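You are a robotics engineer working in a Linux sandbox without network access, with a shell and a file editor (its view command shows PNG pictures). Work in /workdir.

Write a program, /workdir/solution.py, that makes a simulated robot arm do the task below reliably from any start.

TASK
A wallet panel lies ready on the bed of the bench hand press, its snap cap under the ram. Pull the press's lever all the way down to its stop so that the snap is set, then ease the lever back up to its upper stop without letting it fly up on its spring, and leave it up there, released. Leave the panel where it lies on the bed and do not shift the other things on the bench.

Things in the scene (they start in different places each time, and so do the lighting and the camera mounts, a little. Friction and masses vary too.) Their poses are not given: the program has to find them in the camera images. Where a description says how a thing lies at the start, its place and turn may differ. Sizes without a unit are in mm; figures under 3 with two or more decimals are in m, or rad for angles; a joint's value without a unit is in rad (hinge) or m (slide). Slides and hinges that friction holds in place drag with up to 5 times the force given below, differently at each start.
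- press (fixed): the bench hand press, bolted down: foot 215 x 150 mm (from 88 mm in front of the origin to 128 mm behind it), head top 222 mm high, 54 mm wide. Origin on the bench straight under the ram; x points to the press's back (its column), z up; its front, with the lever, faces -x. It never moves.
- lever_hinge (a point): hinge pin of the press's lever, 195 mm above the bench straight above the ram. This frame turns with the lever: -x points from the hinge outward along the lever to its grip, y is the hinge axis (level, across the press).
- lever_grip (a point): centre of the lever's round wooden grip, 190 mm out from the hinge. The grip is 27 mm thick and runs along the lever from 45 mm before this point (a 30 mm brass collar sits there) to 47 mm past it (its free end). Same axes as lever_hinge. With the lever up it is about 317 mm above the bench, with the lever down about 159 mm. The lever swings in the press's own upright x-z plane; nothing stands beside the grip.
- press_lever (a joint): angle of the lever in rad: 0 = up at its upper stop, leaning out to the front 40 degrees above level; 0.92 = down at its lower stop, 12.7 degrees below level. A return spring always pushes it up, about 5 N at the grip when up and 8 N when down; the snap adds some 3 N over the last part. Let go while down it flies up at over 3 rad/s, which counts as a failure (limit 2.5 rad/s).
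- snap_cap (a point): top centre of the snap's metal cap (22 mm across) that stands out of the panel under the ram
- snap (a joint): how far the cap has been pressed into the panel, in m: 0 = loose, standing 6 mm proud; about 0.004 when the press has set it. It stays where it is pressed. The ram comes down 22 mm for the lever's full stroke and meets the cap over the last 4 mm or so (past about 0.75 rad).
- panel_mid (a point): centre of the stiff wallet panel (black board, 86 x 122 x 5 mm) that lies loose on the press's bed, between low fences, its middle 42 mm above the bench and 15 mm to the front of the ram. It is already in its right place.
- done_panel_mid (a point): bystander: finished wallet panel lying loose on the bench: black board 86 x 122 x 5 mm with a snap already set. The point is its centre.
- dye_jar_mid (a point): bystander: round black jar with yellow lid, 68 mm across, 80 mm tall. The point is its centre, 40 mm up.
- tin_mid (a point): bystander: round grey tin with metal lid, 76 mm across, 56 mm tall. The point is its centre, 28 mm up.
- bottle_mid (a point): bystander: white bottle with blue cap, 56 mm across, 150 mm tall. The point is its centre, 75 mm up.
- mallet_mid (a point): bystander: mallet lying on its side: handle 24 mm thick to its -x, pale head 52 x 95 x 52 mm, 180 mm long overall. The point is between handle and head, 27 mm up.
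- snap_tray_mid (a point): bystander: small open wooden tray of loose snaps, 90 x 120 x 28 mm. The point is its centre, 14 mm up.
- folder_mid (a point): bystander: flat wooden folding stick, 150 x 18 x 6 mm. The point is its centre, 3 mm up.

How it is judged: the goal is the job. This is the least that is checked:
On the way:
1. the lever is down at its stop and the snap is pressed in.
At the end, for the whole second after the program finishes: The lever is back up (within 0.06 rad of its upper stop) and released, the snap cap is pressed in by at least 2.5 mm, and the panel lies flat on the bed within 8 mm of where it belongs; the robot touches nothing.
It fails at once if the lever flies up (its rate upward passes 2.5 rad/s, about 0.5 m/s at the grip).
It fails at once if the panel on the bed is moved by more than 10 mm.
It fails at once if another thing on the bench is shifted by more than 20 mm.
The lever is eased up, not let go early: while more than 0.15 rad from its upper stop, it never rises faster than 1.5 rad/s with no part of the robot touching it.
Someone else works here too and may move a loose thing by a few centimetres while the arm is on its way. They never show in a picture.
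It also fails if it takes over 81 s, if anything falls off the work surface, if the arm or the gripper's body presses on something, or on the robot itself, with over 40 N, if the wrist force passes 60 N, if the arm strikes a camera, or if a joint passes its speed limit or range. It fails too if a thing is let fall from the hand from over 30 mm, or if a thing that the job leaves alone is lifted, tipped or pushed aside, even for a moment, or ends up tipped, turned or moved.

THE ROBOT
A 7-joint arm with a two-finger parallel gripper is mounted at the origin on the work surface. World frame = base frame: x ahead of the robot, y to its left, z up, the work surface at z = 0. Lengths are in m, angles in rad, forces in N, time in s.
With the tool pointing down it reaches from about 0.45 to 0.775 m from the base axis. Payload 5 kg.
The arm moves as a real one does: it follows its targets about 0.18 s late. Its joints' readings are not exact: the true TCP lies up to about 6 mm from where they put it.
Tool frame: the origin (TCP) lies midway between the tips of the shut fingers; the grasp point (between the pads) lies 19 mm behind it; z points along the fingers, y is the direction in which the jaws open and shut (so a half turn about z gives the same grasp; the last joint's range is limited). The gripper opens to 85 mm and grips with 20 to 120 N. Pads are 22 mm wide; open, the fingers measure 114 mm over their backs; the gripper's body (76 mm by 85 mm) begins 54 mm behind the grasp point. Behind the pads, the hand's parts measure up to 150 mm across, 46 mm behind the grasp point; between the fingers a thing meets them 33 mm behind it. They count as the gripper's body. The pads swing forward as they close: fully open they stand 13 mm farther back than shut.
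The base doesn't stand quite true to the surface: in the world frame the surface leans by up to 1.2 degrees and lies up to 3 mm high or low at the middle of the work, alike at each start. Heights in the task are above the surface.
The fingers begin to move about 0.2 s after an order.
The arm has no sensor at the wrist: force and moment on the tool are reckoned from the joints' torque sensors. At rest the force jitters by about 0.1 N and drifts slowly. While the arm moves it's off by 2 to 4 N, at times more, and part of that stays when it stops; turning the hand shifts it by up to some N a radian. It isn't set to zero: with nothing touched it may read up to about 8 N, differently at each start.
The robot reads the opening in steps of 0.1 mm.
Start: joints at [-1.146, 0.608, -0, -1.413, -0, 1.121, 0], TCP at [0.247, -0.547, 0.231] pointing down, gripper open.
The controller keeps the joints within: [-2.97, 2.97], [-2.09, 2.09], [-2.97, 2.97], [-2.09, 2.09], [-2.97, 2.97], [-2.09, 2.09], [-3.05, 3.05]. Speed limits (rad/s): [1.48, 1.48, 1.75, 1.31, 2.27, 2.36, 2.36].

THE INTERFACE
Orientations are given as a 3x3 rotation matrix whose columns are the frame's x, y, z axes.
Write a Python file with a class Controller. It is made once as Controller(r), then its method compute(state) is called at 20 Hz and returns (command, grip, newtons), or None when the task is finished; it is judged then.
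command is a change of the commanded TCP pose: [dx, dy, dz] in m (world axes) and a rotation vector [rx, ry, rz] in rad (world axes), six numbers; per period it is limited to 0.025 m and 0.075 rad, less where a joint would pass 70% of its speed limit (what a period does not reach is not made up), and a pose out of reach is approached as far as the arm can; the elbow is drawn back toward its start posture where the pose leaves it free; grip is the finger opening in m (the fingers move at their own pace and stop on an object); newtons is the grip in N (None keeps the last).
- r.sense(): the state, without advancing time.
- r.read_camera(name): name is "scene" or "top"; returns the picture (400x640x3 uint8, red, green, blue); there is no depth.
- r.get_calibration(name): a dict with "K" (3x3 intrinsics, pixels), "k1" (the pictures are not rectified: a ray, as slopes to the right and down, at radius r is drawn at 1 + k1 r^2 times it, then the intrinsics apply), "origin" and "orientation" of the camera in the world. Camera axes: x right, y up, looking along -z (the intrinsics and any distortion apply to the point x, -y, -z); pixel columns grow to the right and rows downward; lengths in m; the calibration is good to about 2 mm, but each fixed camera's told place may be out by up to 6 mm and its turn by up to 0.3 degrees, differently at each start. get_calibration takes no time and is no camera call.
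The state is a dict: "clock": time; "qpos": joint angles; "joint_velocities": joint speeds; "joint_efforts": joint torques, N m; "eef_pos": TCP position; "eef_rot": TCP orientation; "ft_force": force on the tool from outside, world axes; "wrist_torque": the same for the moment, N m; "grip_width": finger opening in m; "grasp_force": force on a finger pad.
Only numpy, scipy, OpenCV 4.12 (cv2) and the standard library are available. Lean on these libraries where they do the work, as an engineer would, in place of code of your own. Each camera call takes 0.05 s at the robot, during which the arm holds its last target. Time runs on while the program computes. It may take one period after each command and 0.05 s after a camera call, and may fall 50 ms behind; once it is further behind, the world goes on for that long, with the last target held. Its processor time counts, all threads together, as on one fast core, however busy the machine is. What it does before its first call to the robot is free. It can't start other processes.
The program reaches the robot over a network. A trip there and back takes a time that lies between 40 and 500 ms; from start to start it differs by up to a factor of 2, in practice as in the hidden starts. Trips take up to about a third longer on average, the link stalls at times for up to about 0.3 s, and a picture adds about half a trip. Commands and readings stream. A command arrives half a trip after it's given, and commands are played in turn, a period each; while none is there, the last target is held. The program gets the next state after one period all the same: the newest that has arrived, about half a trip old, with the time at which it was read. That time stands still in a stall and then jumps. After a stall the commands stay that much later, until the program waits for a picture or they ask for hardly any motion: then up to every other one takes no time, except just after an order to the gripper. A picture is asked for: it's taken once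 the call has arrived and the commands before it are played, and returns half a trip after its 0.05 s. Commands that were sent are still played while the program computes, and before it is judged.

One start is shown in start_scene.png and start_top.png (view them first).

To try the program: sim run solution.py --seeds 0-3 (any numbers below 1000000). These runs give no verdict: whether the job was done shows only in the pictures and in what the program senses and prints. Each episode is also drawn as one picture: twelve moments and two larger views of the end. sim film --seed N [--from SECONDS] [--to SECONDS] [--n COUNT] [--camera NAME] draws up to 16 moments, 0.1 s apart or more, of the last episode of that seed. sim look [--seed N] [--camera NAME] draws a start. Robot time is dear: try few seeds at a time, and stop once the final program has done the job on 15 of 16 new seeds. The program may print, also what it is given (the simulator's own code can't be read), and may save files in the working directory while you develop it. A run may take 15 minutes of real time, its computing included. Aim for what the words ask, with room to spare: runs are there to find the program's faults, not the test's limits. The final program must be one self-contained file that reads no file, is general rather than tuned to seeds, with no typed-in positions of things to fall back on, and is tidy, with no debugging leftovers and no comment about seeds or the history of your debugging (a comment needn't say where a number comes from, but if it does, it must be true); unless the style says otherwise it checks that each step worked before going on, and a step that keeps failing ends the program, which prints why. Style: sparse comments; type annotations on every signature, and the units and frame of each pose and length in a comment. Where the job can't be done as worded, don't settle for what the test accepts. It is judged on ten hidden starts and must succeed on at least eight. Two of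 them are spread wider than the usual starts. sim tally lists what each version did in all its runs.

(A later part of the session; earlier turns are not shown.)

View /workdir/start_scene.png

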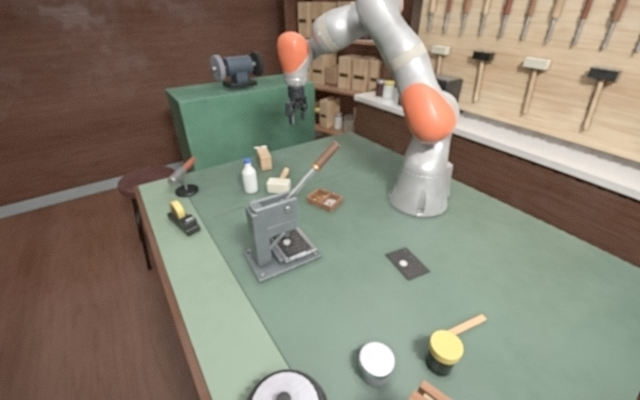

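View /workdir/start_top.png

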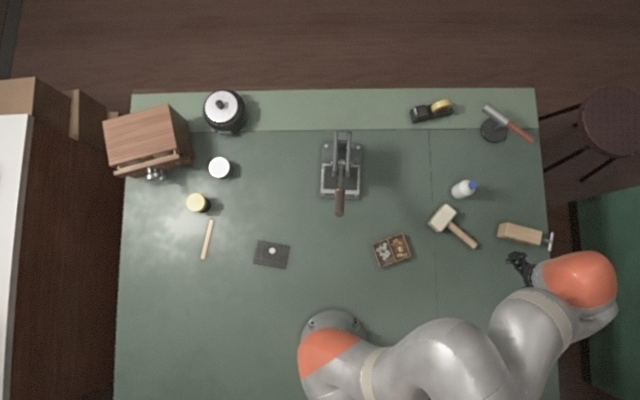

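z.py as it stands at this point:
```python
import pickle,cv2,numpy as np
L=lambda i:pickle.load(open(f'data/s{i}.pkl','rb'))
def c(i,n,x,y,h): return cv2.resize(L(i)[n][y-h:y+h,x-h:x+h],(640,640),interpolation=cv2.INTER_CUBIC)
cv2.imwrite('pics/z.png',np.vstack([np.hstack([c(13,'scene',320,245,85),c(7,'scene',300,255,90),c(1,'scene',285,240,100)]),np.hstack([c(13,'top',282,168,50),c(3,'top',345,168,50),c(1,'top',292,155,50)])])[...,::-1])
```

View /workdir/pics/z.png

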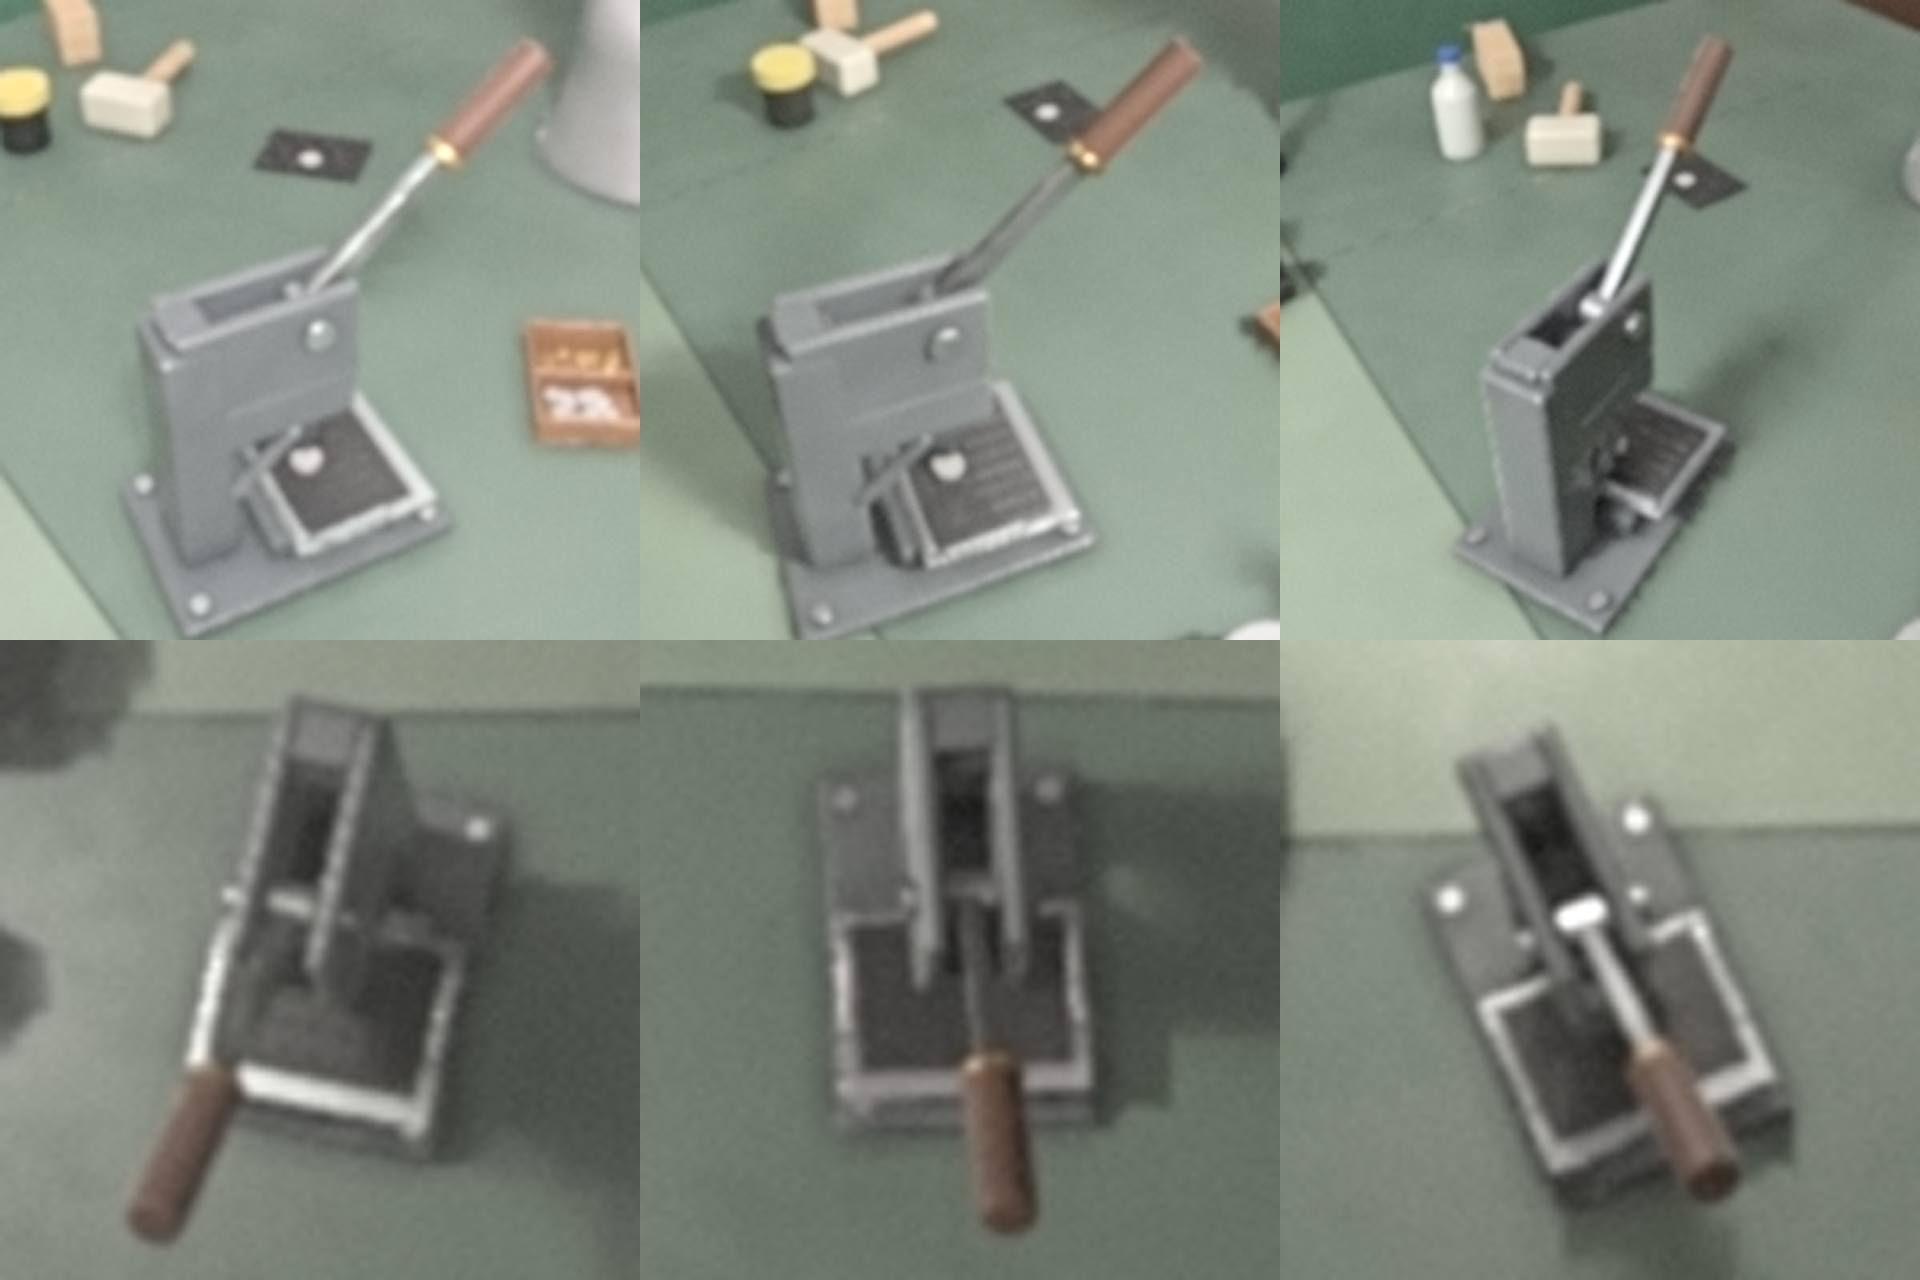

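```bash
cd /workdir; cat > z.py <<'E'
import pickle,cv2,numpy as np
L=lambda i:pickle.load(open(f'data/s{i}.pkl','rb'))
rows=[]
for n in('scene','top'):
  for w in ([1,-1,0],[.3,-1,.7]):
    row=[]
    for i in (2,9,13,15):
        im=np.log(cv2.GaussianBlur(L(i)[n].astype(np.float32),(0,0),.7)+8)
        f=im@np.array(w,np.float32)
        row.append(cv2.applyColorMap(cv2.resize(np.clip(128+f*450,0,255).astype(np.uint8)[90:330,190:430],None,fx=2,fy=2),cv2.COLORMAP_TURBO))
    rows.append(np.hstack(row))
cv2.imwrite('pics/z.png',np.vstack(rows))
E
python3 z.py
```

View /workdir/pics/z.png

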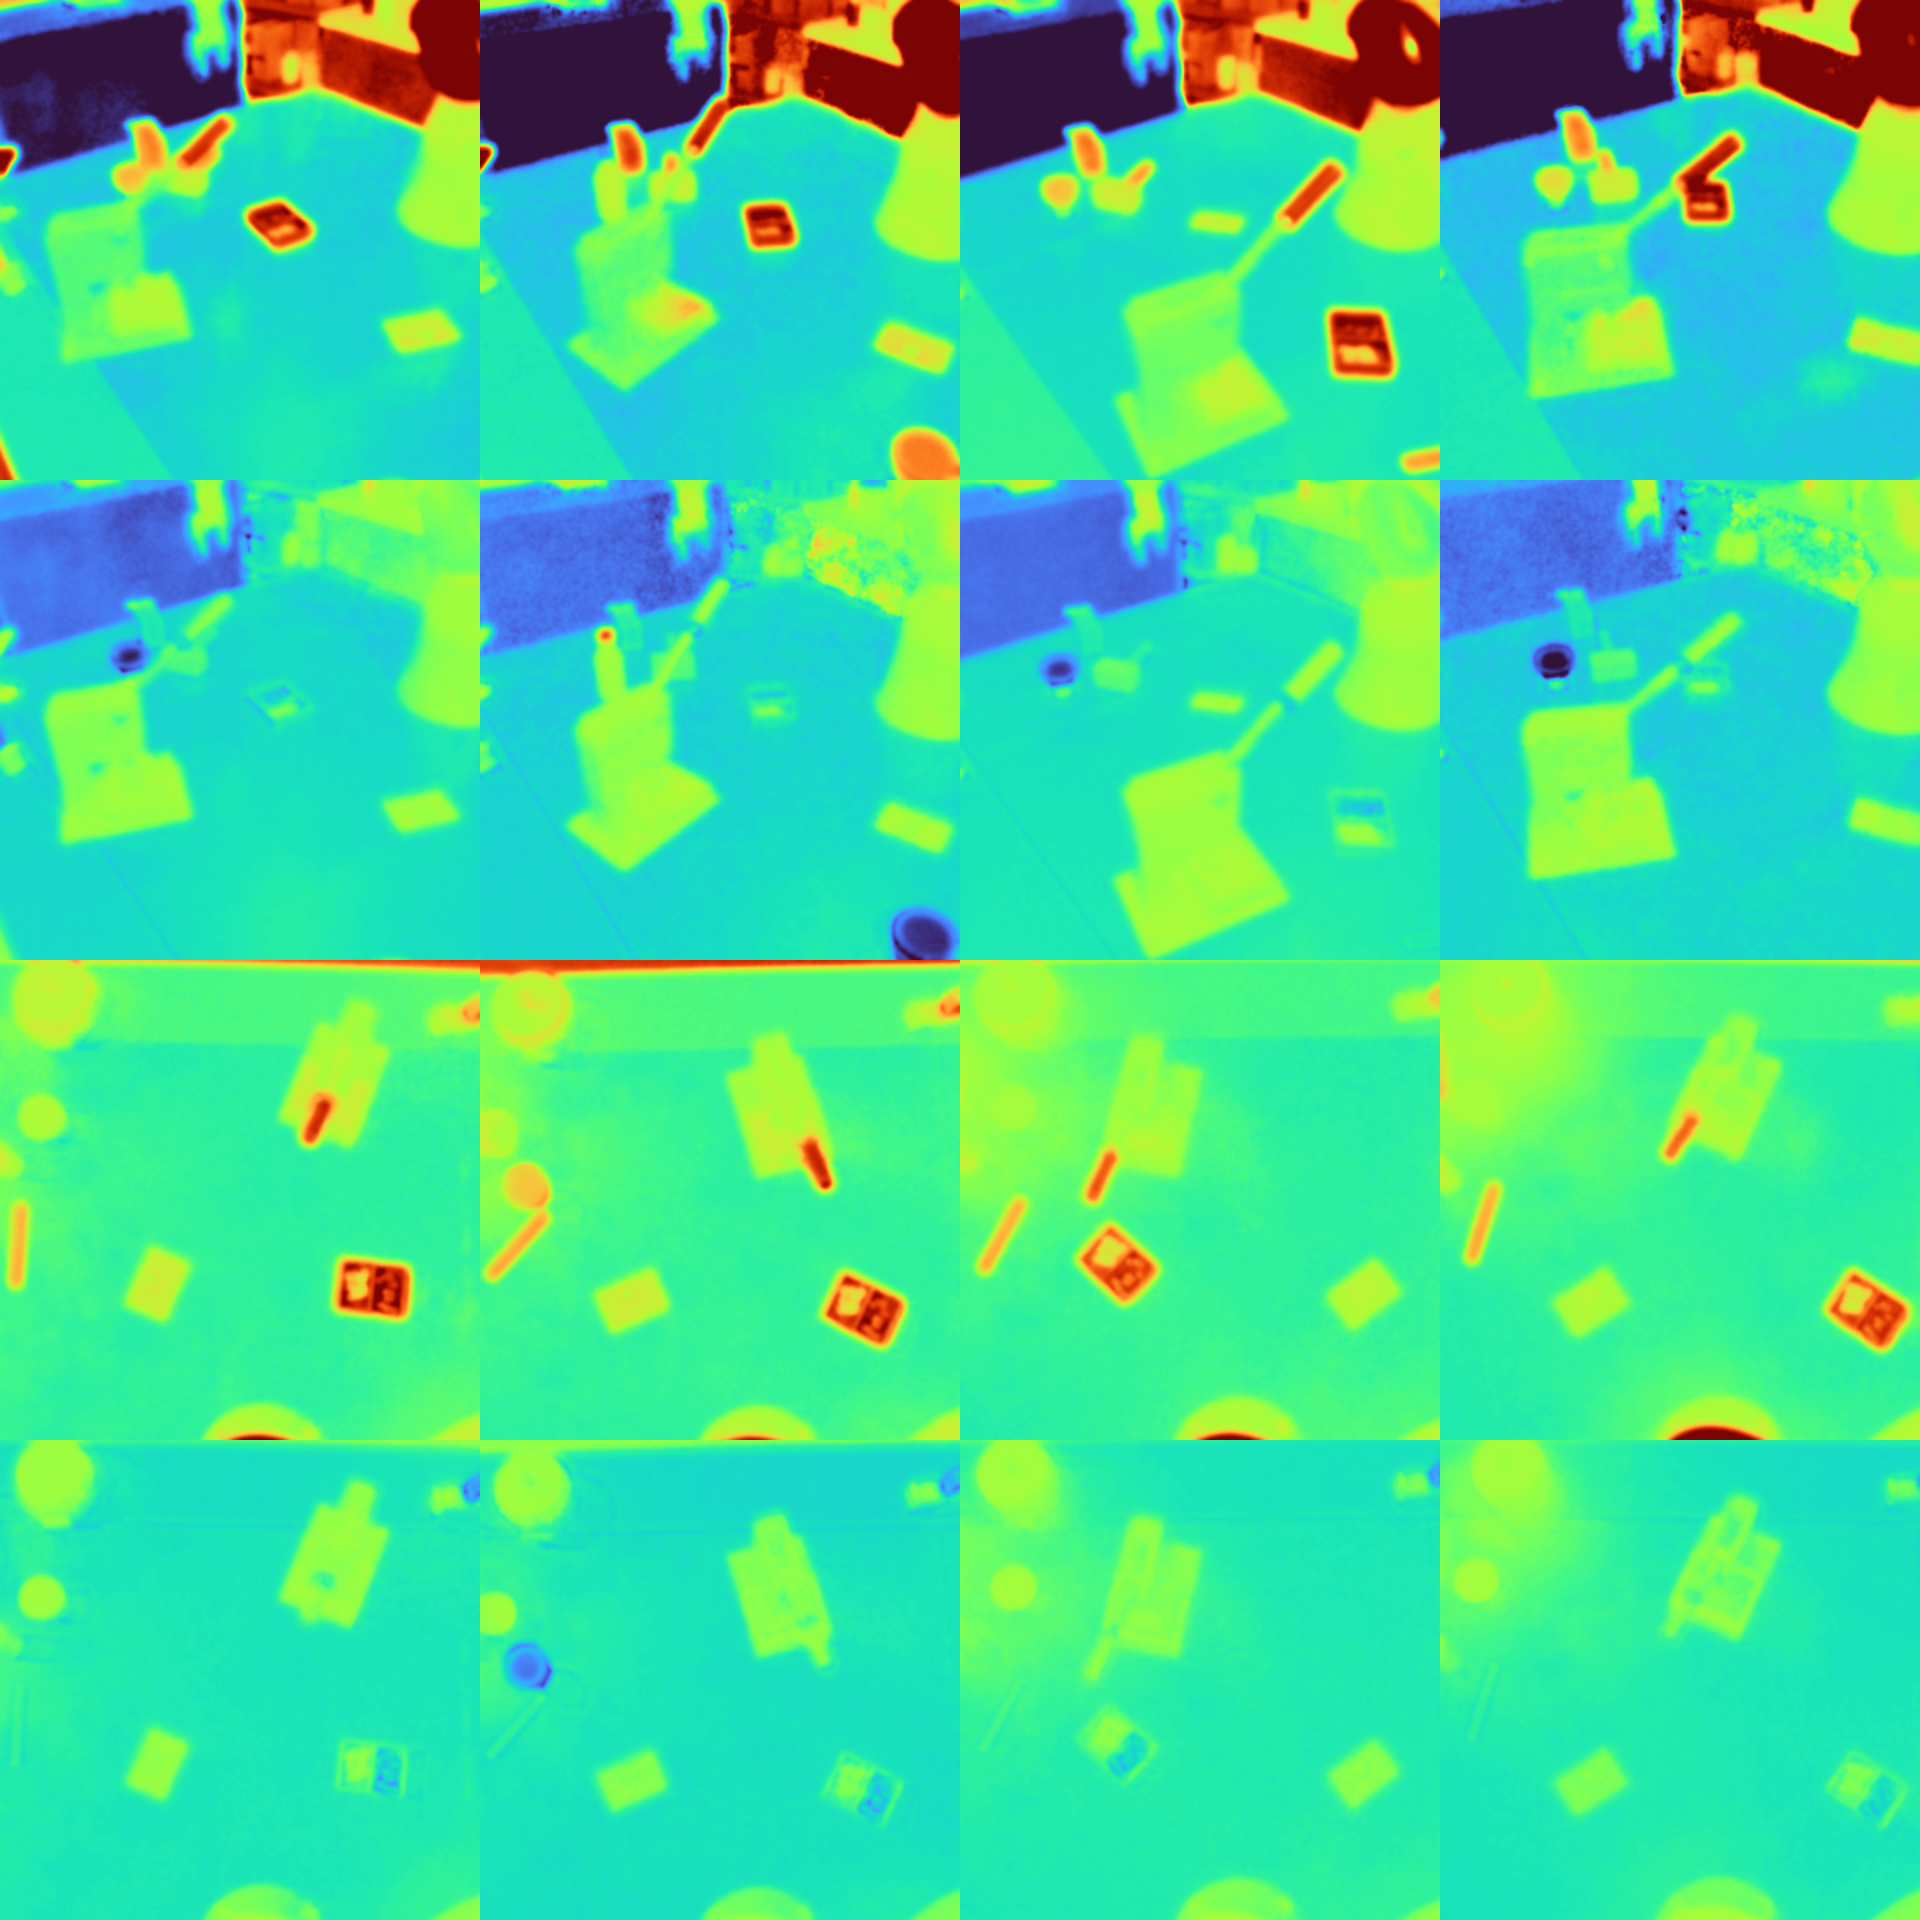

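```bash
cd /workdir; cat > vis.py <<'E'
"""Set a snap with the bench hand press: find the press, hold its lever, pull it down, ease it up.

Lengths are in m, angles in rad, forces in N and times in s. Poses are in the world frame unless
a comment names another. Press frame: origin on the bench under the ram, x to the back, z up.
"""
from __future__ import annotations

from collections import deque
from collections.abc import Generator
from dataclasses import dataclass
from itertools import product
from typing import Any

import cv2
import numpy as np
from scipy import ndimage
from scipy.optimize import least_squares
from scipy.spatial.transform import Rotation, Slerp

Array = np.ndarray

HINGE = np.array([0.0, 0.0, 0.195])  # m, press frame
REST_SLOPE = np.radians(40.0)  # rad above level, lever up
STROKE = 0.92  # rad between the lever's stops
GRIP_START, GRIP_MID, GRIP_END = 0.145, 0.190, 0.237  # m from the hinge along the lever
GRIP_THICKNESS = 0.027  # m


class StepFailed(Exception):
    """A step of the job did not work; the message says why."""


def lever_axes(angle: float) -> Array:
    """Press-frame columns: along the lever toward the hinge, the hinge axis, the lever's up."""
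    return Rotation.from_euler("y", REST_SLOPE - angle).as_matrix()


def box(x: tuple[float, float], half_width: float, z: tuple[float, float]) -> Array:
    """Corners of a box centred on the lever's plane (m, press frame)."""
    return np.array(list(product(x, (-half_width, half_width), z)))


def lever_rod(start: float, end: float, radius: float) -> Array:
    """Rim points (m, press frame) of a rod on the raised lever; start, end: m from the hinge."""
    turns = np.linspace(0.0, 2 * np.pi, 12, endpoint=False)
    rims = [(-d, radius * np.cos(t), radius * np.sin(t)) for d in (start, end) for t in turns]
    return HINGE + np.array(rims) @ lever_axes(0.0).T


# Convex parts (m, press frame); sizes that the task does not give were measured in pictures.
BODY_PARTS = [
    box((-0.088, 0.128), 0.075, (0.0, 0.012)),  # foot
    box((-0.068, 0.036), 0.068, (0.012, 0.042)),  # bed
    box((0.066, 0.116), 0.027, (0.012, 0.210)),  # column
    box((-0.028, 0.112), 0.027, (0.110, 0.222)),  # head
]
GRIP_PART = lever_rod(GRIP_START, GRIP_END, GRIP_THICKNESS / 2)
BAR_PART = lever_rod(0.0, GRIP_START, 0.008)


@dataclass
class Pose:
    pos: Array  # m, world frame
    rot: Array  # columns: the frame's axes in the world

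    def apply(self, points: Array) -> Array:
        """Points in this frame to the world frame (m)."""
        return points @ self.rot.T + self.pos


class View:
    """One calibrated picture, reduced to two colour maps that shadows hardly affect."""

    def __init__(self, picture: Array, calibration: dict[str, Any]) -> None:
        self.matrix = np.asarray(calibration["K"], float)
        self.k1 = float(calibration["k1"])
        self.origin = np.asarray(calibration["origin"], float)  # m, world frame
        self.axes = np.asarray(calibration["orientation"]) * (1, -1, -1)  # right, down, ahead
        rgb = cv2.GaussianBlur(picture.astype(np.float32), (0, 0), 0.7)
        light = cv2.GaussianBlur(rgb.mean(axis=2), (0, 0), 6.0) + 8.0
        self.redness = (rgb[..., 0] - rgb[..., 1]) / light
        self.greyness = (0.3 * rgb[..., 0] + 0.7 * rgb[..., 2] - rgb[..., 1]) / light

    def project(self, points: Array) -> Array:
        """World points (m) to pixels (column, row)."""
        local = (points - self.origin) @ self.axes
        slopes = local[:, :2] / local[:, 2:]
        slopes = slopes * (1 + self.k1 * (slopes ** 2).sum(axis=1, keepdims=True))
        return slopes @ self.matrix[:2, :2].T + self.matrix[:2, 2]

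    def unproject(self, pixels: Array, height: float) -> Array:
        """Pixels to world points (m) at a world height (m)."""
        distortion = np.array([self.k1, 0.0, 0.0, 0.0])
        slopes = cv2.undistortPoints(pixels[:, None].astype(float), self.matrix, distortion)[:, 0]
        rays = np.column_stack([slopes, np.ones(len(slopes))]) @ self.axes.T
        return self.origin + rays * (height - self.origin[2]) / rays[:, 2:]


def outline(view: View, press: Pose, parts: list[Array], covers: list[Array]) -> tuple[Array, Array]:
    """Points (m, press frame) on the parts' joint outline, and its outward normals in the picture."""
    hulls = []
    for part in parts + covers:
        pixels = view.project(press.apply(part))
        ring = cv2.convexHull(pixels.astype(np.float32), returnPoints=False)[:, 0]
        ring = np.append(ring, ring[0])
        edges = np.diff(pixels[ring], axis=0)
        lengths = np.linalg.norm(edges, axis=1)
        normals = edges[:, ::-1] * (1, -1) / lengths[:, None]
        hulls.append((part[ring], lengths, normals, (normals * pixels[ring[:-1]]).sum(axis=1)))
    all_points, all_normals = [], []
    for index, (corners, lengths, normals, _) in enumerate(hulls[:len(parts)]):
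        ends = np.append(0.0, np.cumsum(lengths))
        along = np.arange(1.0, ends[-1], 2.0)  # pixels
        points = np.column_stack([np.interp(along, ends, axis) for axis in corners.T])
        pixels = view.project(press.apply(points))
        free = np.ones(len(points), bool)
        for _, _, sides, offsets in hulls[:index] + hulls[index + 1:]:
            free &= (pixels @ sides.T - offsets).max(axis=1) > 0.5
        all_points.append(points[free])
        all_normals.append(normals[np.searchsorted(ends, along) - 1][free])
    return np.vstack(all_points), np.vstack(all_normals)


def profiles(colour: Array, pixels: Array, normals: Array, steps: Array) -> Array:
    """A colour map sampled at steps (pixels) along each normal."""
    places = pixels[:, None] + steps[None, :, None] * normals[:, None]
    return ndimage.map_coordinates(colour, [places[..., 1], places[..., 0]], order=1, mode="nearest")


def outlines(view: View, press: Pose) -> list[tuple[Array, float, Array, Array]]:
    """Colour map, its usual step at the edge, points and normals, for the body and for the grip."""
    return [(view.greyness, 0.04, *outline(view, press, BODY_PARTS, [GRIP_PART, BAR_PART])),
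            (view.redness, 0.10, *outline(view, press, [GRIP_PART], []))]


def match(view: View, press: Pose, gap: float) -> Array:
    """How well body and grip show at this pose (1 at best), gap pixels either side of the edge."""
    scores = []
    for colour, step, points, normals in outlines(view, press):
        inner, outer = profiles(colour, view.project(press.apply(points)), normals, np.array([-gap, gap])).T
        scores.append(np.clip((inner - outer) / step, -1.0, 1.0).mean())
    return np.array(scores)


def guesses(top: View) -> list[Pose]:
    """Press poses that put the grip on a red spot within reach, with the lever toward the robot."""
    spots = cv2.GaussianBlur(top.redness, (0, 0), 3.5) - cv2.GaussianBlur(top.redness, (0, 0), 9.0)
    peaks = np.argwhere((spots == ndimage.maximum_filter(spots, 9)) & (spots > 0.03))
    if not len(peaks):
        return []
    grip = HINGE - GRIP_MID * lever_axes(0.0)[:, 0]  # m, press frame
    poses = []
    for place in top.unproject(peaks[:, ::-1], grip[2]):
        if place[0] > 0.15 and 0.3 < np.hypot(*place[:2]) < 0.8:
            for yaw in np.arctan2(place[1], place[0]) + np.radians(np.arange(-80, 81, 8)):
                rot = Rotation.from_euler("z", yaw).as_matrix()
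                poses.append(Pose(place - rot @ grip, rot))
    return poses


def refine(views: list[View], guess: Pose) -> Pose:
    """Fit the outline to the colour edges, allowing for bench lean and calibration error."""
    # Unknowns: shift (m, world), turn (rad, world), then each camera's place error (m, world).
    spread = np.array([1.0, 1.0, 0.004, 0.01, 0.01, 10.0] + [0.004] * 3 * len(views))

    def pose_of(x: Array) -> Pose:
        return Pose(guess.pos + x[:3], Rotation.from_rotvec(x[3:6]).as_matrix() @ guess.rot)

    def as_seen(x: Array) -> list[Pose]:
        press = pose_of(x)
        return [Pose(press.pos + error, press.rot) for error in x[6:].reshape(-1, 3)]

    def residuals(x: Array, edges: list[tuple[int, Array, Array, Array]]) -> Array:
        seen = as_seen(x)
        gaps = np.concatenate([((views[i].project(seen[i].apply(points)) - found) * normals).sum(axis=1)
                               for i, points, normals, found in edges])
        return np.append(np.sign(gaps) * np.sqrt(np.log1p(gaps ** 2)), x / spread)

    fit = np.zeros(len(spread))
    for search in (9.0, 7.0, 4.0, 3.0, 3.0):  # pixels
        steps = np.arange(-search, search + 0.1, 0.25)
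        edges = []
        for i, (view, press) in enumerate(zip(views, as_seen(fit))):
            for colour, step, points, normals in outlines(view, press):
                pixels = view.project(press.apply(points))
                fall = profiles(colour, pixels, normals, steps - 1.5) - profiles(colour, pixels, normals, steps + 1.5)
                shift = steps[fall.argmax(axis=1)]
                clear = (fall.max(axis=1) > 0.3 * step) & (np.abs(shift) < search)
                edges.append((i, points[clear], normals[clear], (pixels + shift[:, None] * normals)[clear]))
        fit = least_squares(residuals, fit, args=(edges,), x_scale=0.01, max_nfev=8, method="trf").x
    return pose_of(fit)


def locate_press(top: View, scene: View) -> Pose | None:
    """The press's pose with its lever up, or None if nothing in the pictures fits it well."""
    views = [top, scene]
    likely = sorted(guesses(top), key=lambda pose: -match(top, pose, 4.0).sum())[:30]
    likely.sort(key=lambda pose: -sum(match(view, pose, 5.0).sum() for view in views))
    fits = [refine(views, pose) for pose in likely[:3]]
    scores = [np.mean([match(view, pose, 3.5) for view in views]) for pose in fits]
    return fits[int(np.argmax(scores))] if fits and max(scores) > 0.55 else None
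E
cat > tv.py <<'E'
import pickle,time,sys
from vis import *
import vis
tiles=[];P=[]
for i in range(16):
    d=pickle.load(open(f'data/s{i}.pkl','rb'));t=time.process_time()
    V=[View(d[n],d[n+'_cal']) for n in('top','scene')]
    p=locate_press(*V);t=time.process_time()-t
    if p is None: print(i,None);continue
    P.append(p)
    print(i,p.pos.round(4),Rotation.from_matrix(p.rot).as_euler('zyx',degrees=True).round(2),np.round([match(v,p,3.5) for v in V],2).ravel(),round(t,2))
    for v,n in zip(V,('top','scene')):
        c=v.project(p.apply(np.array([[-.02,0,.17]])))[0].astype(int);h=50 if n=='top' else 100;k=200/h
        im=cv2.resize(d[n][c[1]-h:c[1]+h,c[0]-h:c[0]+h],(400,400),interpolation=cv2.INTER_CUBIC)
        for _,_,pts,_ in outlines(v,p):
            for q in (v.project(p.apply(pts))-c+h+.5)*k-.5: cv2.circle(im,tuple(q.round().astype(int)),1,(255,255,0),-1)
        tiles.append(im)
pickle.dump([(p.pos,p.rot) for p in P],open('poses.pkl','wb'))
cv2.imwrite('pics/z.png',np.vstack([np.hstack(tiles[k:k+4]) for k in (0,8,16,28)])[...,::-1])
E
python3 tv.py
```

View /workdir/pics/z.png

```text
0 [ 0.6543  0.0021 -0.0025] [-25.44   0.86  -0.72] [0.95 0.84 0.88 0.91] 0.73
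1 [ 0.6591  0.1154 -0.0069] [23.71  1.01 -1.64] [0.98 0.95 0.96 0.99] 0.75
2 [ 0.6906 -0.1175 -0.0043] [-21.7    0.85  -0.73] [0.98 0.98 0.94 0.8 ] 0.69
3 [ 0.6106 -0.0436 -0.0037] [ 4.29  0.78 -1.58] [1.   1.   0.89 0.96] 0.75
4 [ 0.6756 -0.0779 -0.0018] [-22.18   0.78  -0.72] [0.99 0.95 0.92 1.  ] 0.82
5 [ 0.6585  0.1849 -0.0065] [-10.53   0.19  -1.  ] [0.97 0.98 0.99 1.  ] 0.75
6 [ 0.6121  0.0028 -0.0044] [-6.5   0.58 -1.36] [1.   0.92 0.95 1.  ] 0.67
7 [ 0.6895  0.1508 -0.0065] [-14.48   0.43  -0.93] [0.99 1.   0.9  1.  ] 0.72
8 [ 0.6224  0.1798 -0.0061] [14.96  0.67 -1.79] [1.   1.   0.92 1.  ] 0.67
9 [ 0.6312 -0.0605 -0.0044] [14.34  1.   -1.5 ] [0.99 1.   0.9  1.  ] 0.69
10 [ 0.7027 -0.1266 -0.0041] [-18.89   0.67  -0.61] [1.   0.99 0.93 0.9 ] 0.62
11 [ 0.617   0.0408 -0.0053] [-24.41   0.75  -1.01] [0.98 0.99 0.94 1.  ] 0.75
12 [ 0.6932  0.1782 -0.0072] [-16.94   0.45  -1.13] [0.95 0.99 0.97 1.  ] 0.71
13 [ 0.618   0.1611 -0.0046] [-12.19   0.44  -1.33] [0.93 0.93 0.88 1.  ] 0.65
14 [ 0.6357 -0.1563 -0.0057] [19.05  0.75 -1.5 ] [0.98 1.   0.95 1.  ] 0.73
15 [ 0.6497  0.0044 -0.0065] [-23.84   0.65  -0.75] [0.94 0.85 0.94 0.85] 0.63
```

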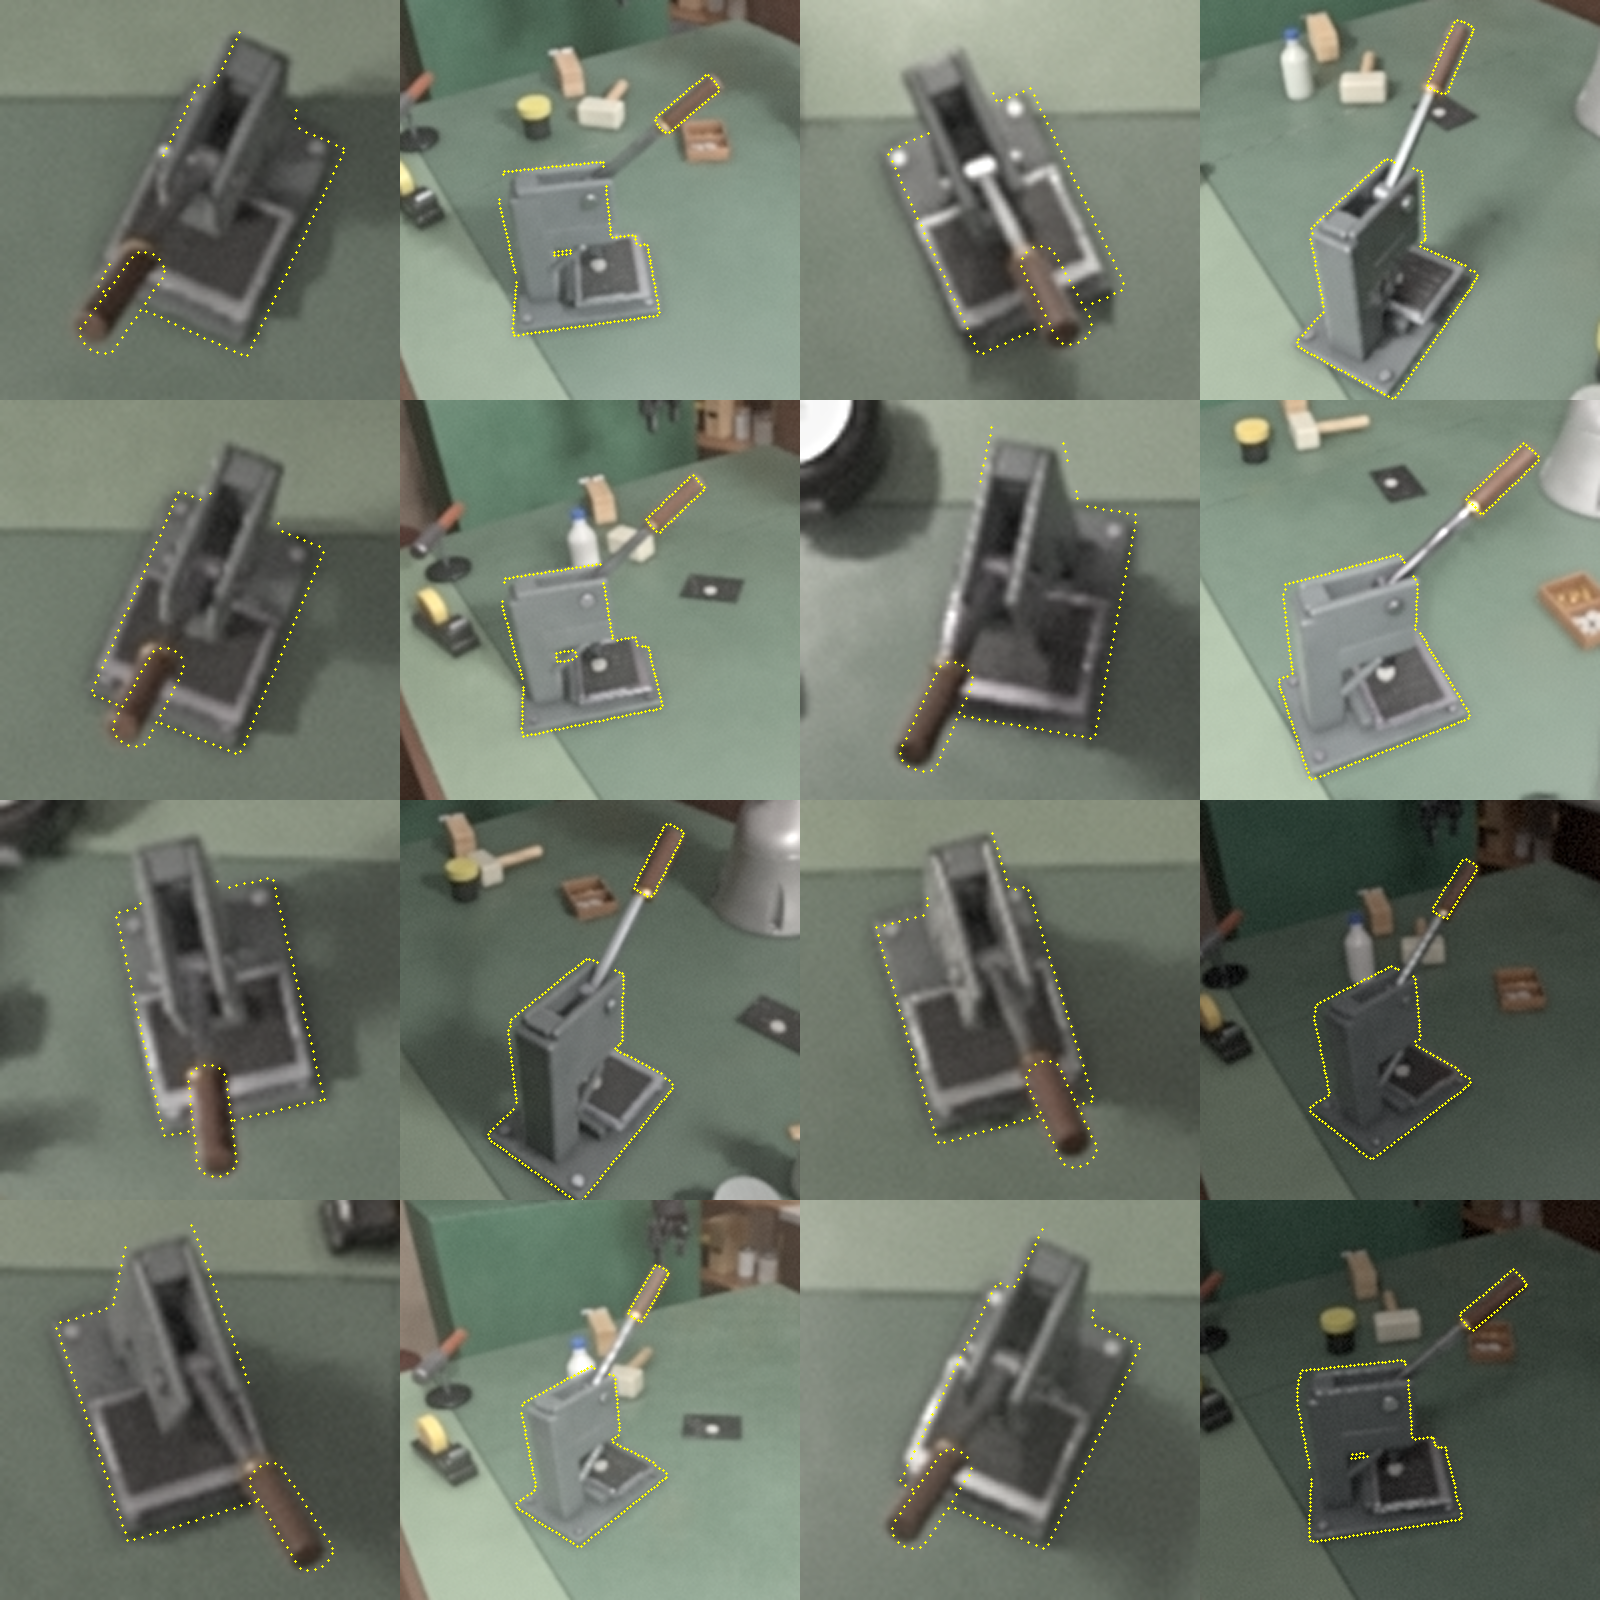

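```bash
cd /workdir; cat > dims.py <<'E'
import pickle
from vis import *
import vis
from scipy.sparse import lil_matrix
D=[pickle.load(open(f'data/s{i}.pkl','rb')) for i in range(16)]
V=[[View(d[n],d[n+'_cal']) for n in('top','scene')] for d in D]
P=[Pose(*p) for p in pickle.load(open('poses.pkl','rb'))]
names='footz bedx0 bedw bedz colx1 colw headx0 headx1 headz0 bias'.split()
m=np.array([.012,-.068,.068,.042,.116,.029,-.028,.110,.110,0])
def bx(m): return [((-.088,.128),.075,(0,m[0])),((m[1],.036),m[2],(.012,m[3])),((.066,m[4]),m[5],(.012,.205)),((m[6],m[7]),.027,(m[8],.222))]
X=np.zeros((16,12));sp=np.array([1,1,.004,.01,.01,10]+[.004]*6);m0=m.copy()
def seen(i,x,c): return Pose(P[i].pos+x[:3]+x[6+3*c:9+3*c],Rotation.from_rotvec(x[3:6]).as_matrix()@P[i].rot)
def lohi(b): return np.array([b[0][0],-b[1],b[2][0]]),np.array([b[0][1],b[1],b[2][1]])
for it in range(5):
    B=bx(m);parts=[box(*b) for b in B];E=[];steps=np.arange(-3,3.1,.125)
    for i in range(16):
      for c in range(2):
        v=V[i][c];p=seen(i,X[i],c)
        for k in range(5):
            if k<4: pts,n=outline(v,p,[parts[k]],parts[:k]+parts[k+1:]+[GRIP_PART,BAR_PART]);col=v.greyness
            else: pts,n=outline(v,p,[GRIP_PART],[]);col=v.redness
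            if not len(pts):continue
            px=v.project(p.apply(pts));f=profiles(col,px,n,steps-1.5)-profiles(col,px,n,steps+1.5);s=steps[f.argmax(1)];ok=(f.max(1)>.015)&(abs(s)<3)
            if k<4: lo,hi=lohi(B[k]);pts=(pts-lo)/(hi-lo)
            E.append((i,c,k,pts[ok],n[ok],(px+s[:,None]*n)[ok]))
    def res(z,raw=False):
        m=z[:10];X=z[10:].reshape(16,12);B=bx(m);o=[];S={(i,c):seen(i,X[i],c) for i in range(16) for c in range(2)}
        for i,c,k,pts,n,f in E:
            if k<4: lo,hi=lohi(B[k]);pts=lo+pts*(hi-lo)
            o.append(((V[i][c].project(S[i,c].apply(pts))-f)*n).sum(1)+m[9]*100)
        if raw:return o
        g=np.concatenate(o);return np.r_[np.sign(g)*np.sqrt(np.log1p(g*g)),(X/sp).ravel(),(m-m0)/.01]
    z=least_squares(res,np.r_[m,X.ravel()],x_scale=.01,max_nfev=5).x;m=z[:10];X=z[10:].reshape(16,12)
    print(dict(zip(names,m.round(4).tolist())),np.std(res(z)))
o=res(z,True)
for c in range(2):
  for k in range(5):
    g=np.concatenate([[0]]+[a for a,e in zip(o,E) if e[1]==c and e[2]==k]);print(c,k,len(g),g.mean().round(2),g.std().round(2))
for i in range(16): print((P[i].pos+X[i,:3]).round(4),seen(i,X[i],0).rot[:2,2].round(4),(X[i,6:]*1e3).round(1),np.degrees(X[i,5]).round(2))
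E
python3 dims.py
```

```text
{'footz': 0.0116, 'bedx0': -0.0741, 'bedw': 0.0699, 'bedz': 0.0391, 'colx1': 0.1096, 'colw': 0.0258, 'headx0': -0.0321, 'headx1': 0.1, 'headz0': 0.116, 'bias': -0.0021} 0.4779254634328722
{'footz': 0.0116, 'bedx0': -0.0743, 'bedw': 0.0709, 'bedz': 0.039, 'colx1': 0.108, 'colw': 0.0242, 'headx0': -0.0329, 'headx1': 0.0979, 'headz0': 0.1167, 'bias': -0.0027} 0.4871441289308457
{'footz': 0.0115, 'bedx0': -0.075, 'bedw': 0.0726, 'bedz': 0.0376, 'colx1': 0.1079, 'colw': 0.0246, 'headx0': -0.0327, 'headx1': 0.0987, 'headz0': 0.1167, 'bias': -0.0027} 0.4909055110513361
{'footz': 0.0115, 'bedx0': -0.0757, 'bedw': 0.0741, 'bedz': 0.0368, 'colx1': 0.1081, 'colw': 0.024, 'headx0': -0.0328, 'headx1': 0.0982, 'headz0': 0.1168, 'bias': -0.0029} 0.4885859709400536
{'footz': 0.0115, 'bedx0': -0.0754, 'bedw': 0.0737, 'bedz': 0.0372, 'colx1': 0.108, 'colw': 0.0245, 'headx0': -0.0328, 'headx1': 0.0988, 'headz0': 0.1167, 'bias': -0.0029} 0.4926685931305433
0 0 830 -0.19 0.61
0 1 140 -0.04 0.44
0 2 145 0.22 0.52
0 3 194 0.06 0.45
0 4 544 0.16 0.61
1 0 1221 0.1 0.46
1 1 154 0.04 0.69
1 2 284 -0.15 0.85
1 3 680 0.12 0.65
1 4 691 -0.28 0.67
[ 0.6562  0.0041 -0.0013] [0.0162 0.0201] [ 5.2  1.8  1.2 -5.2 -1.8  0. ] 0.33
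[ 0.6601  0.1155 -0.009 ] [0.0228 0.0305] [-2.4  7.7  1.4  2.4 -7.7 -3.4] -0.58
[ 0.6927 -0.1156 -0.0038] [0.0176 0.0222] [ 5.4 -2.3  4.  -5.4  2.3 -3.5] 0.49
[ 0.6111 -0.0427 -0.0044] [0.015  0.0272] [ 2.3  1.1  1.9 -2.3 -1.1 -2.6] -0.16
[ 0.6776 -0.0758 -0.0009] [0.0144 0.0232] [ 1.   2.5 -2.  -1.  -2.5  3. ] 0.37
[ 0.6587  0.1852 -0.0094] [0.0121 0.0197] [ 1.5  3.1 -4.7 -1.5 -3.1  1.8] -0.6
[ 0.6125  0.0036 -0.0049] [0.0107 0.024 ] [-1.   2.   0.5  1.  -2.  -1. ] -0.17
[ 0.6897  0.1517 -0.0073] [0.0116 0.0236] [ 4.2 -1.  -1.2 -4.2  1.   0.4] 0.2
[ 0.6228  0.1799 -0.0079] [0.0134 0.0308] [ 0.6  0.5  0.4 -0.6 -0.5 -2.3] -0.26
[ 0.632  -0.059  -0.0052] [0.0212 0.025 ] [ 6.5  2.7  2.5 -6.5 -2.7 -3.2] -0.47
[ 0.7047 -0.1248 -0.0045] [0.0122 0.0183] [ 1.8  0.6 -1.1 -1.8 -0.6  0.7] 0.33
[ 0.6184  0.0423 -0.005 ] [0.0167 0.0255] [-1.9  2.   0.4  1.9 -2.  -0.1] 0.23
[ 0.6938  0.1789 -0.0082] [0.0165 0.0264] [ 0.   1.1 -1.3 -0.  -1.1  0.3] -0.03
[ 0.6182  0.1607 -0.0053] [0.0136 0.0285] [ 6.4  2.6  0.9 -6.4 -2.6 -1.6] -0.09
[ 0.6362 -0.1545 -0.0058] [0.0174 0.0263] [ 1.3  4.   1.1 -1.3 -4.  -1.3] -0.43
[ 0.6512  0.0055 -0.0083] [0.014  0.0186] [ 3.6  3.7 -0.1 -3.6 -3.7 -1.7] 0.08
```

```bash
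cd /workdir; python3 - <<'E'
s=open('vis.py').read()
s=s.replace("box((-0.068, 0.036), 0.068, (0.012, 0.042))","box((-0.074, 0.036), 0.071, (0.012, 0.039))").replace("box((0.066, 0.116), 0.027, (0.012, 0.210))","box((0.066, 0.108), 0.0245, (0.012, 0.205))").replace("box((-0.028, 0.112), 0.027, (0.110, 0.222))","box((-0.033, 0.099), 0.027, (0.117, 0.222))").replace(".max(axis=1) > 0.5",".max(axis=1) > 0.0")
open('vis.py','w').write(s)
E
python3 tv.py
cat > kin.py <<'E'
from vis import *
def joints(p,R):
    w=p-.2993*R[:,2]-(0,0,.36);d=np.linalg.norm(w)
    q4=np.arccos(np.clip((d*d-.42**2-.4**2)/(2*.42*.4),-1,1))
    q1=np.arctan2(w[1],w[0]);q2=np.arccos(w[2]/d)-np.arctan2(.4*np.sin(q4),.42+.4*np.cos(q4))
    F=Rotation.from_euler('ZY',[q1,q2+q4]).as_matrix()
    return np.r_[q1,q2,0,-q4,Rotation.from_matrix(F.T@R@np.diag([-1,-1,1])).as_euler('ZYZ')]
if __name__=='__main__':
  print(joints(np.array([.2473,-.5467,.2313]),np.array([[.412,-.911,0],[-.911,-.412,0],[0,0,-1]])))
  for x,y,yaw in product((.57,.61,.66,.74),(0,.2),(-30,0,30)):
    P=Pose(np.array([x,y,0]),Rotation.from_euler('z',yaw,degrees=True).as_matrix());o=[]
    for roll in (-60,-45,-30,0,30,45,60):
        b=[]
        for pitch in (-15,-10,-5,0,5,10,15):
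            G=Rotation.from_euler('XY',[roll,pitch],degrees=True).as_matrix()@np.diag([1,-1,-1]);m=9
            for a,back in((0,.07),(0,0),(.5,0),(.97,0)):
                L=lever_axes(a);R=P.rot@L@G;p=P.apply(HINGE-.18*L[:,0])+(.019-back)*R[:,2]
                m=min(m,(np.array([2.97,2.09]*3+[3.05])-abs(joints(p,R))).min())
            b.append((m,pitch))
        o.append('%5.2f(%3d)'%max(b))
    print(x,y,yaw,*o,sep='\t')
E
python3 kin.py
```

```text
0 [ 0.656   0.0023 -0.0033] [-25.3    0.87  -0.96] [0.96 0.91 0.93 0.89] 0.73
1 [ 0.6597  0.1151 -0.0085] [23.2   1.14 -1.48] [0.96 0.93 0.95 0.99] 0.77
2 [ 0.6926 -0.1173 -0.0047] [-21.33   0.88  -1.03] [0.99 1.   0.86 0.81] 0.67
3 [ 0.6108 -0.0448 -0.0051] [ 4.14  0.81 -1.54] [0.99 1.   0.96 0.97] 0.75
4 [ 0.6777 -0.0776 -0.003 ] [-21.92   0.74  -1.07] [0.99 1.   0.81 1.  ] 0.83
5 [ 0.658   0.1841 -0.0092] [-11.25   0.53  -0.79] [0.98 0.97 1.   1.  ] 0.76
6 [ 0.6118  0.0019 -0.006 ] [-6.69  0.64 -1.21] [0.99 0.9  0.97 1.  ] 0.71
7 [ 0.6894  0.1504 -0.0078] [-14.56   0.58  -0.94] [0.99 1.   0.99 1.  ] 0.74
8 [ 0.6222  0.1792 -0.0077] [14.58  0.74 -1.58] [1.   1.   0.96 1.  ] 0.72
9 [ 0.632  -0.0606 -0.0053] [13.93  0.97 -1.24] [0.99 1.   0.95 1.  ] 0.71
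10 [ 0.7046 -0.1272 -0.0051] [-18.64   0.72  -0.98] [1.   1.   0.84 0.91] 0.64
11 [ 0.6181  0.0408 -0.0059] [-24.36   0.84  -1.2 ] [0.99 0.99 0.95 1.  ] 0.78
12 [ 0.6935  0.1778 -0.008 ] [-17.21   0.82  -1.17] [0.98 0.99 0.99 1.  ] 0.73
13 [ 0.6175  0.1598 -0.0061] [-12.47   0.63  -1.27] [0.86 0.93 0.96 1.  ] 0.68
14 [ 0.6364 -0.1568 -0.0059] [18.92  0.76 -1.51] [0.98 1.   0.94 1.  ] 0.75
15 [ 0.6505  0.0042 -0.0073] [-23.69   0.72  -1.01] [0.96 0.91 0.95 0.83] 0.66
[-1.14598947e+00  6.08018271e-01  0.00000000e+00 -1.41317259e+00
  2.09881212e-16  1.12040179e+00  8.31761901e-05]
0.57	0	-30	-0.05(-15)	 0.02(-15)	 0.13(-15)	 0.01( 10)	-0.14( 15)	-0.17( 15)	-0.14( 15)
0.57	0	0	 0.08(  0)	 0.01(  5)	-0.07( 10)	-0.10( 10)	-0.07( 10)	 0.01(  5)	 0.08(  0)
0.57	0	30	-0.14( 15)	-0.17( 15)	-0.14( 15)	 0.01( 10)	 0.13(-15)	 0.02(-15)	-0.05(-15)
0.57	0.2	-30	-0.55(-15)	-0.30(-15)	-0.05(-15)	 0.21(  0)	-0.04( 15)	-0.15( 15)	-0.19( 15)
0.57	0.2	0	 0.06(-15)	 0.09(-15)	 0.05(-10)	-0.04(  5)	-0.01( 15)	 0.01( 15)	 0.07( 15)
0.57	0.2	30	 0.11( 10)	 0.03( 10)	-0.02( 10)	-0.07(  5)	 0.01( -5)	 0.10(-10)	 0.19(-15)
0.61	0	-30	-0.12(-15)	-0.05(-15)	 0.05(-15)	 0.02(  0)	-0.03( 15)	-0.06( 15)	-0.03( 15)
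0.61	0	0	 0.12( -5)	 0.06(  0)	-0.04(  0)	-0.10(  5)	-0.04(  0)	 0.06(  0)	 0.12( -5)
0.61	0	30	-0.03( 15)	-0.06( 15)	-0.03( 15)	 0.02(  0)	 0.05(-15)	-0.05(-15)	-0.12(-15)
0.61	0.2	-30	-0.58(-15)	-0.51(-15)	-0.18(-15)	 0.25(-10)	 0.06( 15)	-0.04( 15)	-0.08( 15)
0.61	0.2	0	 0.03(-15)	 0.05(-15)	 0.09(-15)	-0.04(  0)	 0.03( 10)	 0.06( 10)	 0.12( 15)
0.61	0.2	30	 0.14(  5)	 0.05(  5)	 0.01(  5)	-0.06(  0)	 0.05(-10)	 0.14(-15)	 0.14(-15)
0.66	0	-30	-0.24(-15)	-0.20(-15)	-0.08(-15)	 0.08( -5)	 0.10( 15)	 0.08( 15)	 0.10( 15)
0.66	0	0	 0.19(-10)	 0.09( -5)	 0.03( -5)	-0.06( -5)	 0.03( -5)	 0.09( -5)	 0.19(-10)
0.66	0	30	 0.10( 15)	 0.08( 15)	 0.10( 15)	 0.08( -5)	-0.08(-15)	-0.20(-15)	-0.24(-15)
0.66	0.2	-30	-0.55(-15)	-0.49(-15)	-0.39(-15)	 0.29(-15)	 0.20( 15)	 0.09( 15)	 0.06( 15)
0.66	0.2	0	-0.02(-15)	-0.03(-15)	-0.01(-15)	 0.02(-10)	 0.04(  0)	 0.13(  5)	 0.20(  5)
0.66	0.2	30	 0.18(  0)	 0.10(  0)	 0.06(  0)	-0.00(-10)	 0.03(-15)	 0.03(-15)	 0.06(-15)
0.74	0	-30	-0.40(-15)	-0.40(-15)	-0.36(-15)	 0.05(-15)	 0.15(  0)	 0.24( 10)	 0.28( 15)
0.74	0	0	 0.26(-15)	 0.18(-15)	 0.09(-15)	-0.02(-15)	 0.09(-15)	 0.18(-15)	 0.26(-15)
0.74	0	30	 0.28( 15)	 0.24( 10)	 0.15(  0)	 0.05(-15)	-0.36(-15)	-0.40(-15)	-0.40(-15)
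0.74	0.2	-30	-0.52(-15)	-0.47(-15)	-0.37(-15)	-0.05(-15)	 0.32(  5)	 0.33( 15)	 0.29( 15)
0.74	0.2	0	-0.23(-15)	-0.28(-15)	-0.29(-15)	-0.23(-15)	 0.14(-10)	 0.21( -5)	 0.30( -5)
0.74	0.2	30	 0.31( -5)	 0.20( -5)	 0.14(-10)	-0.23(-15)	-0.29(-15)	-0.27(-15)	-0.21(-15)
```

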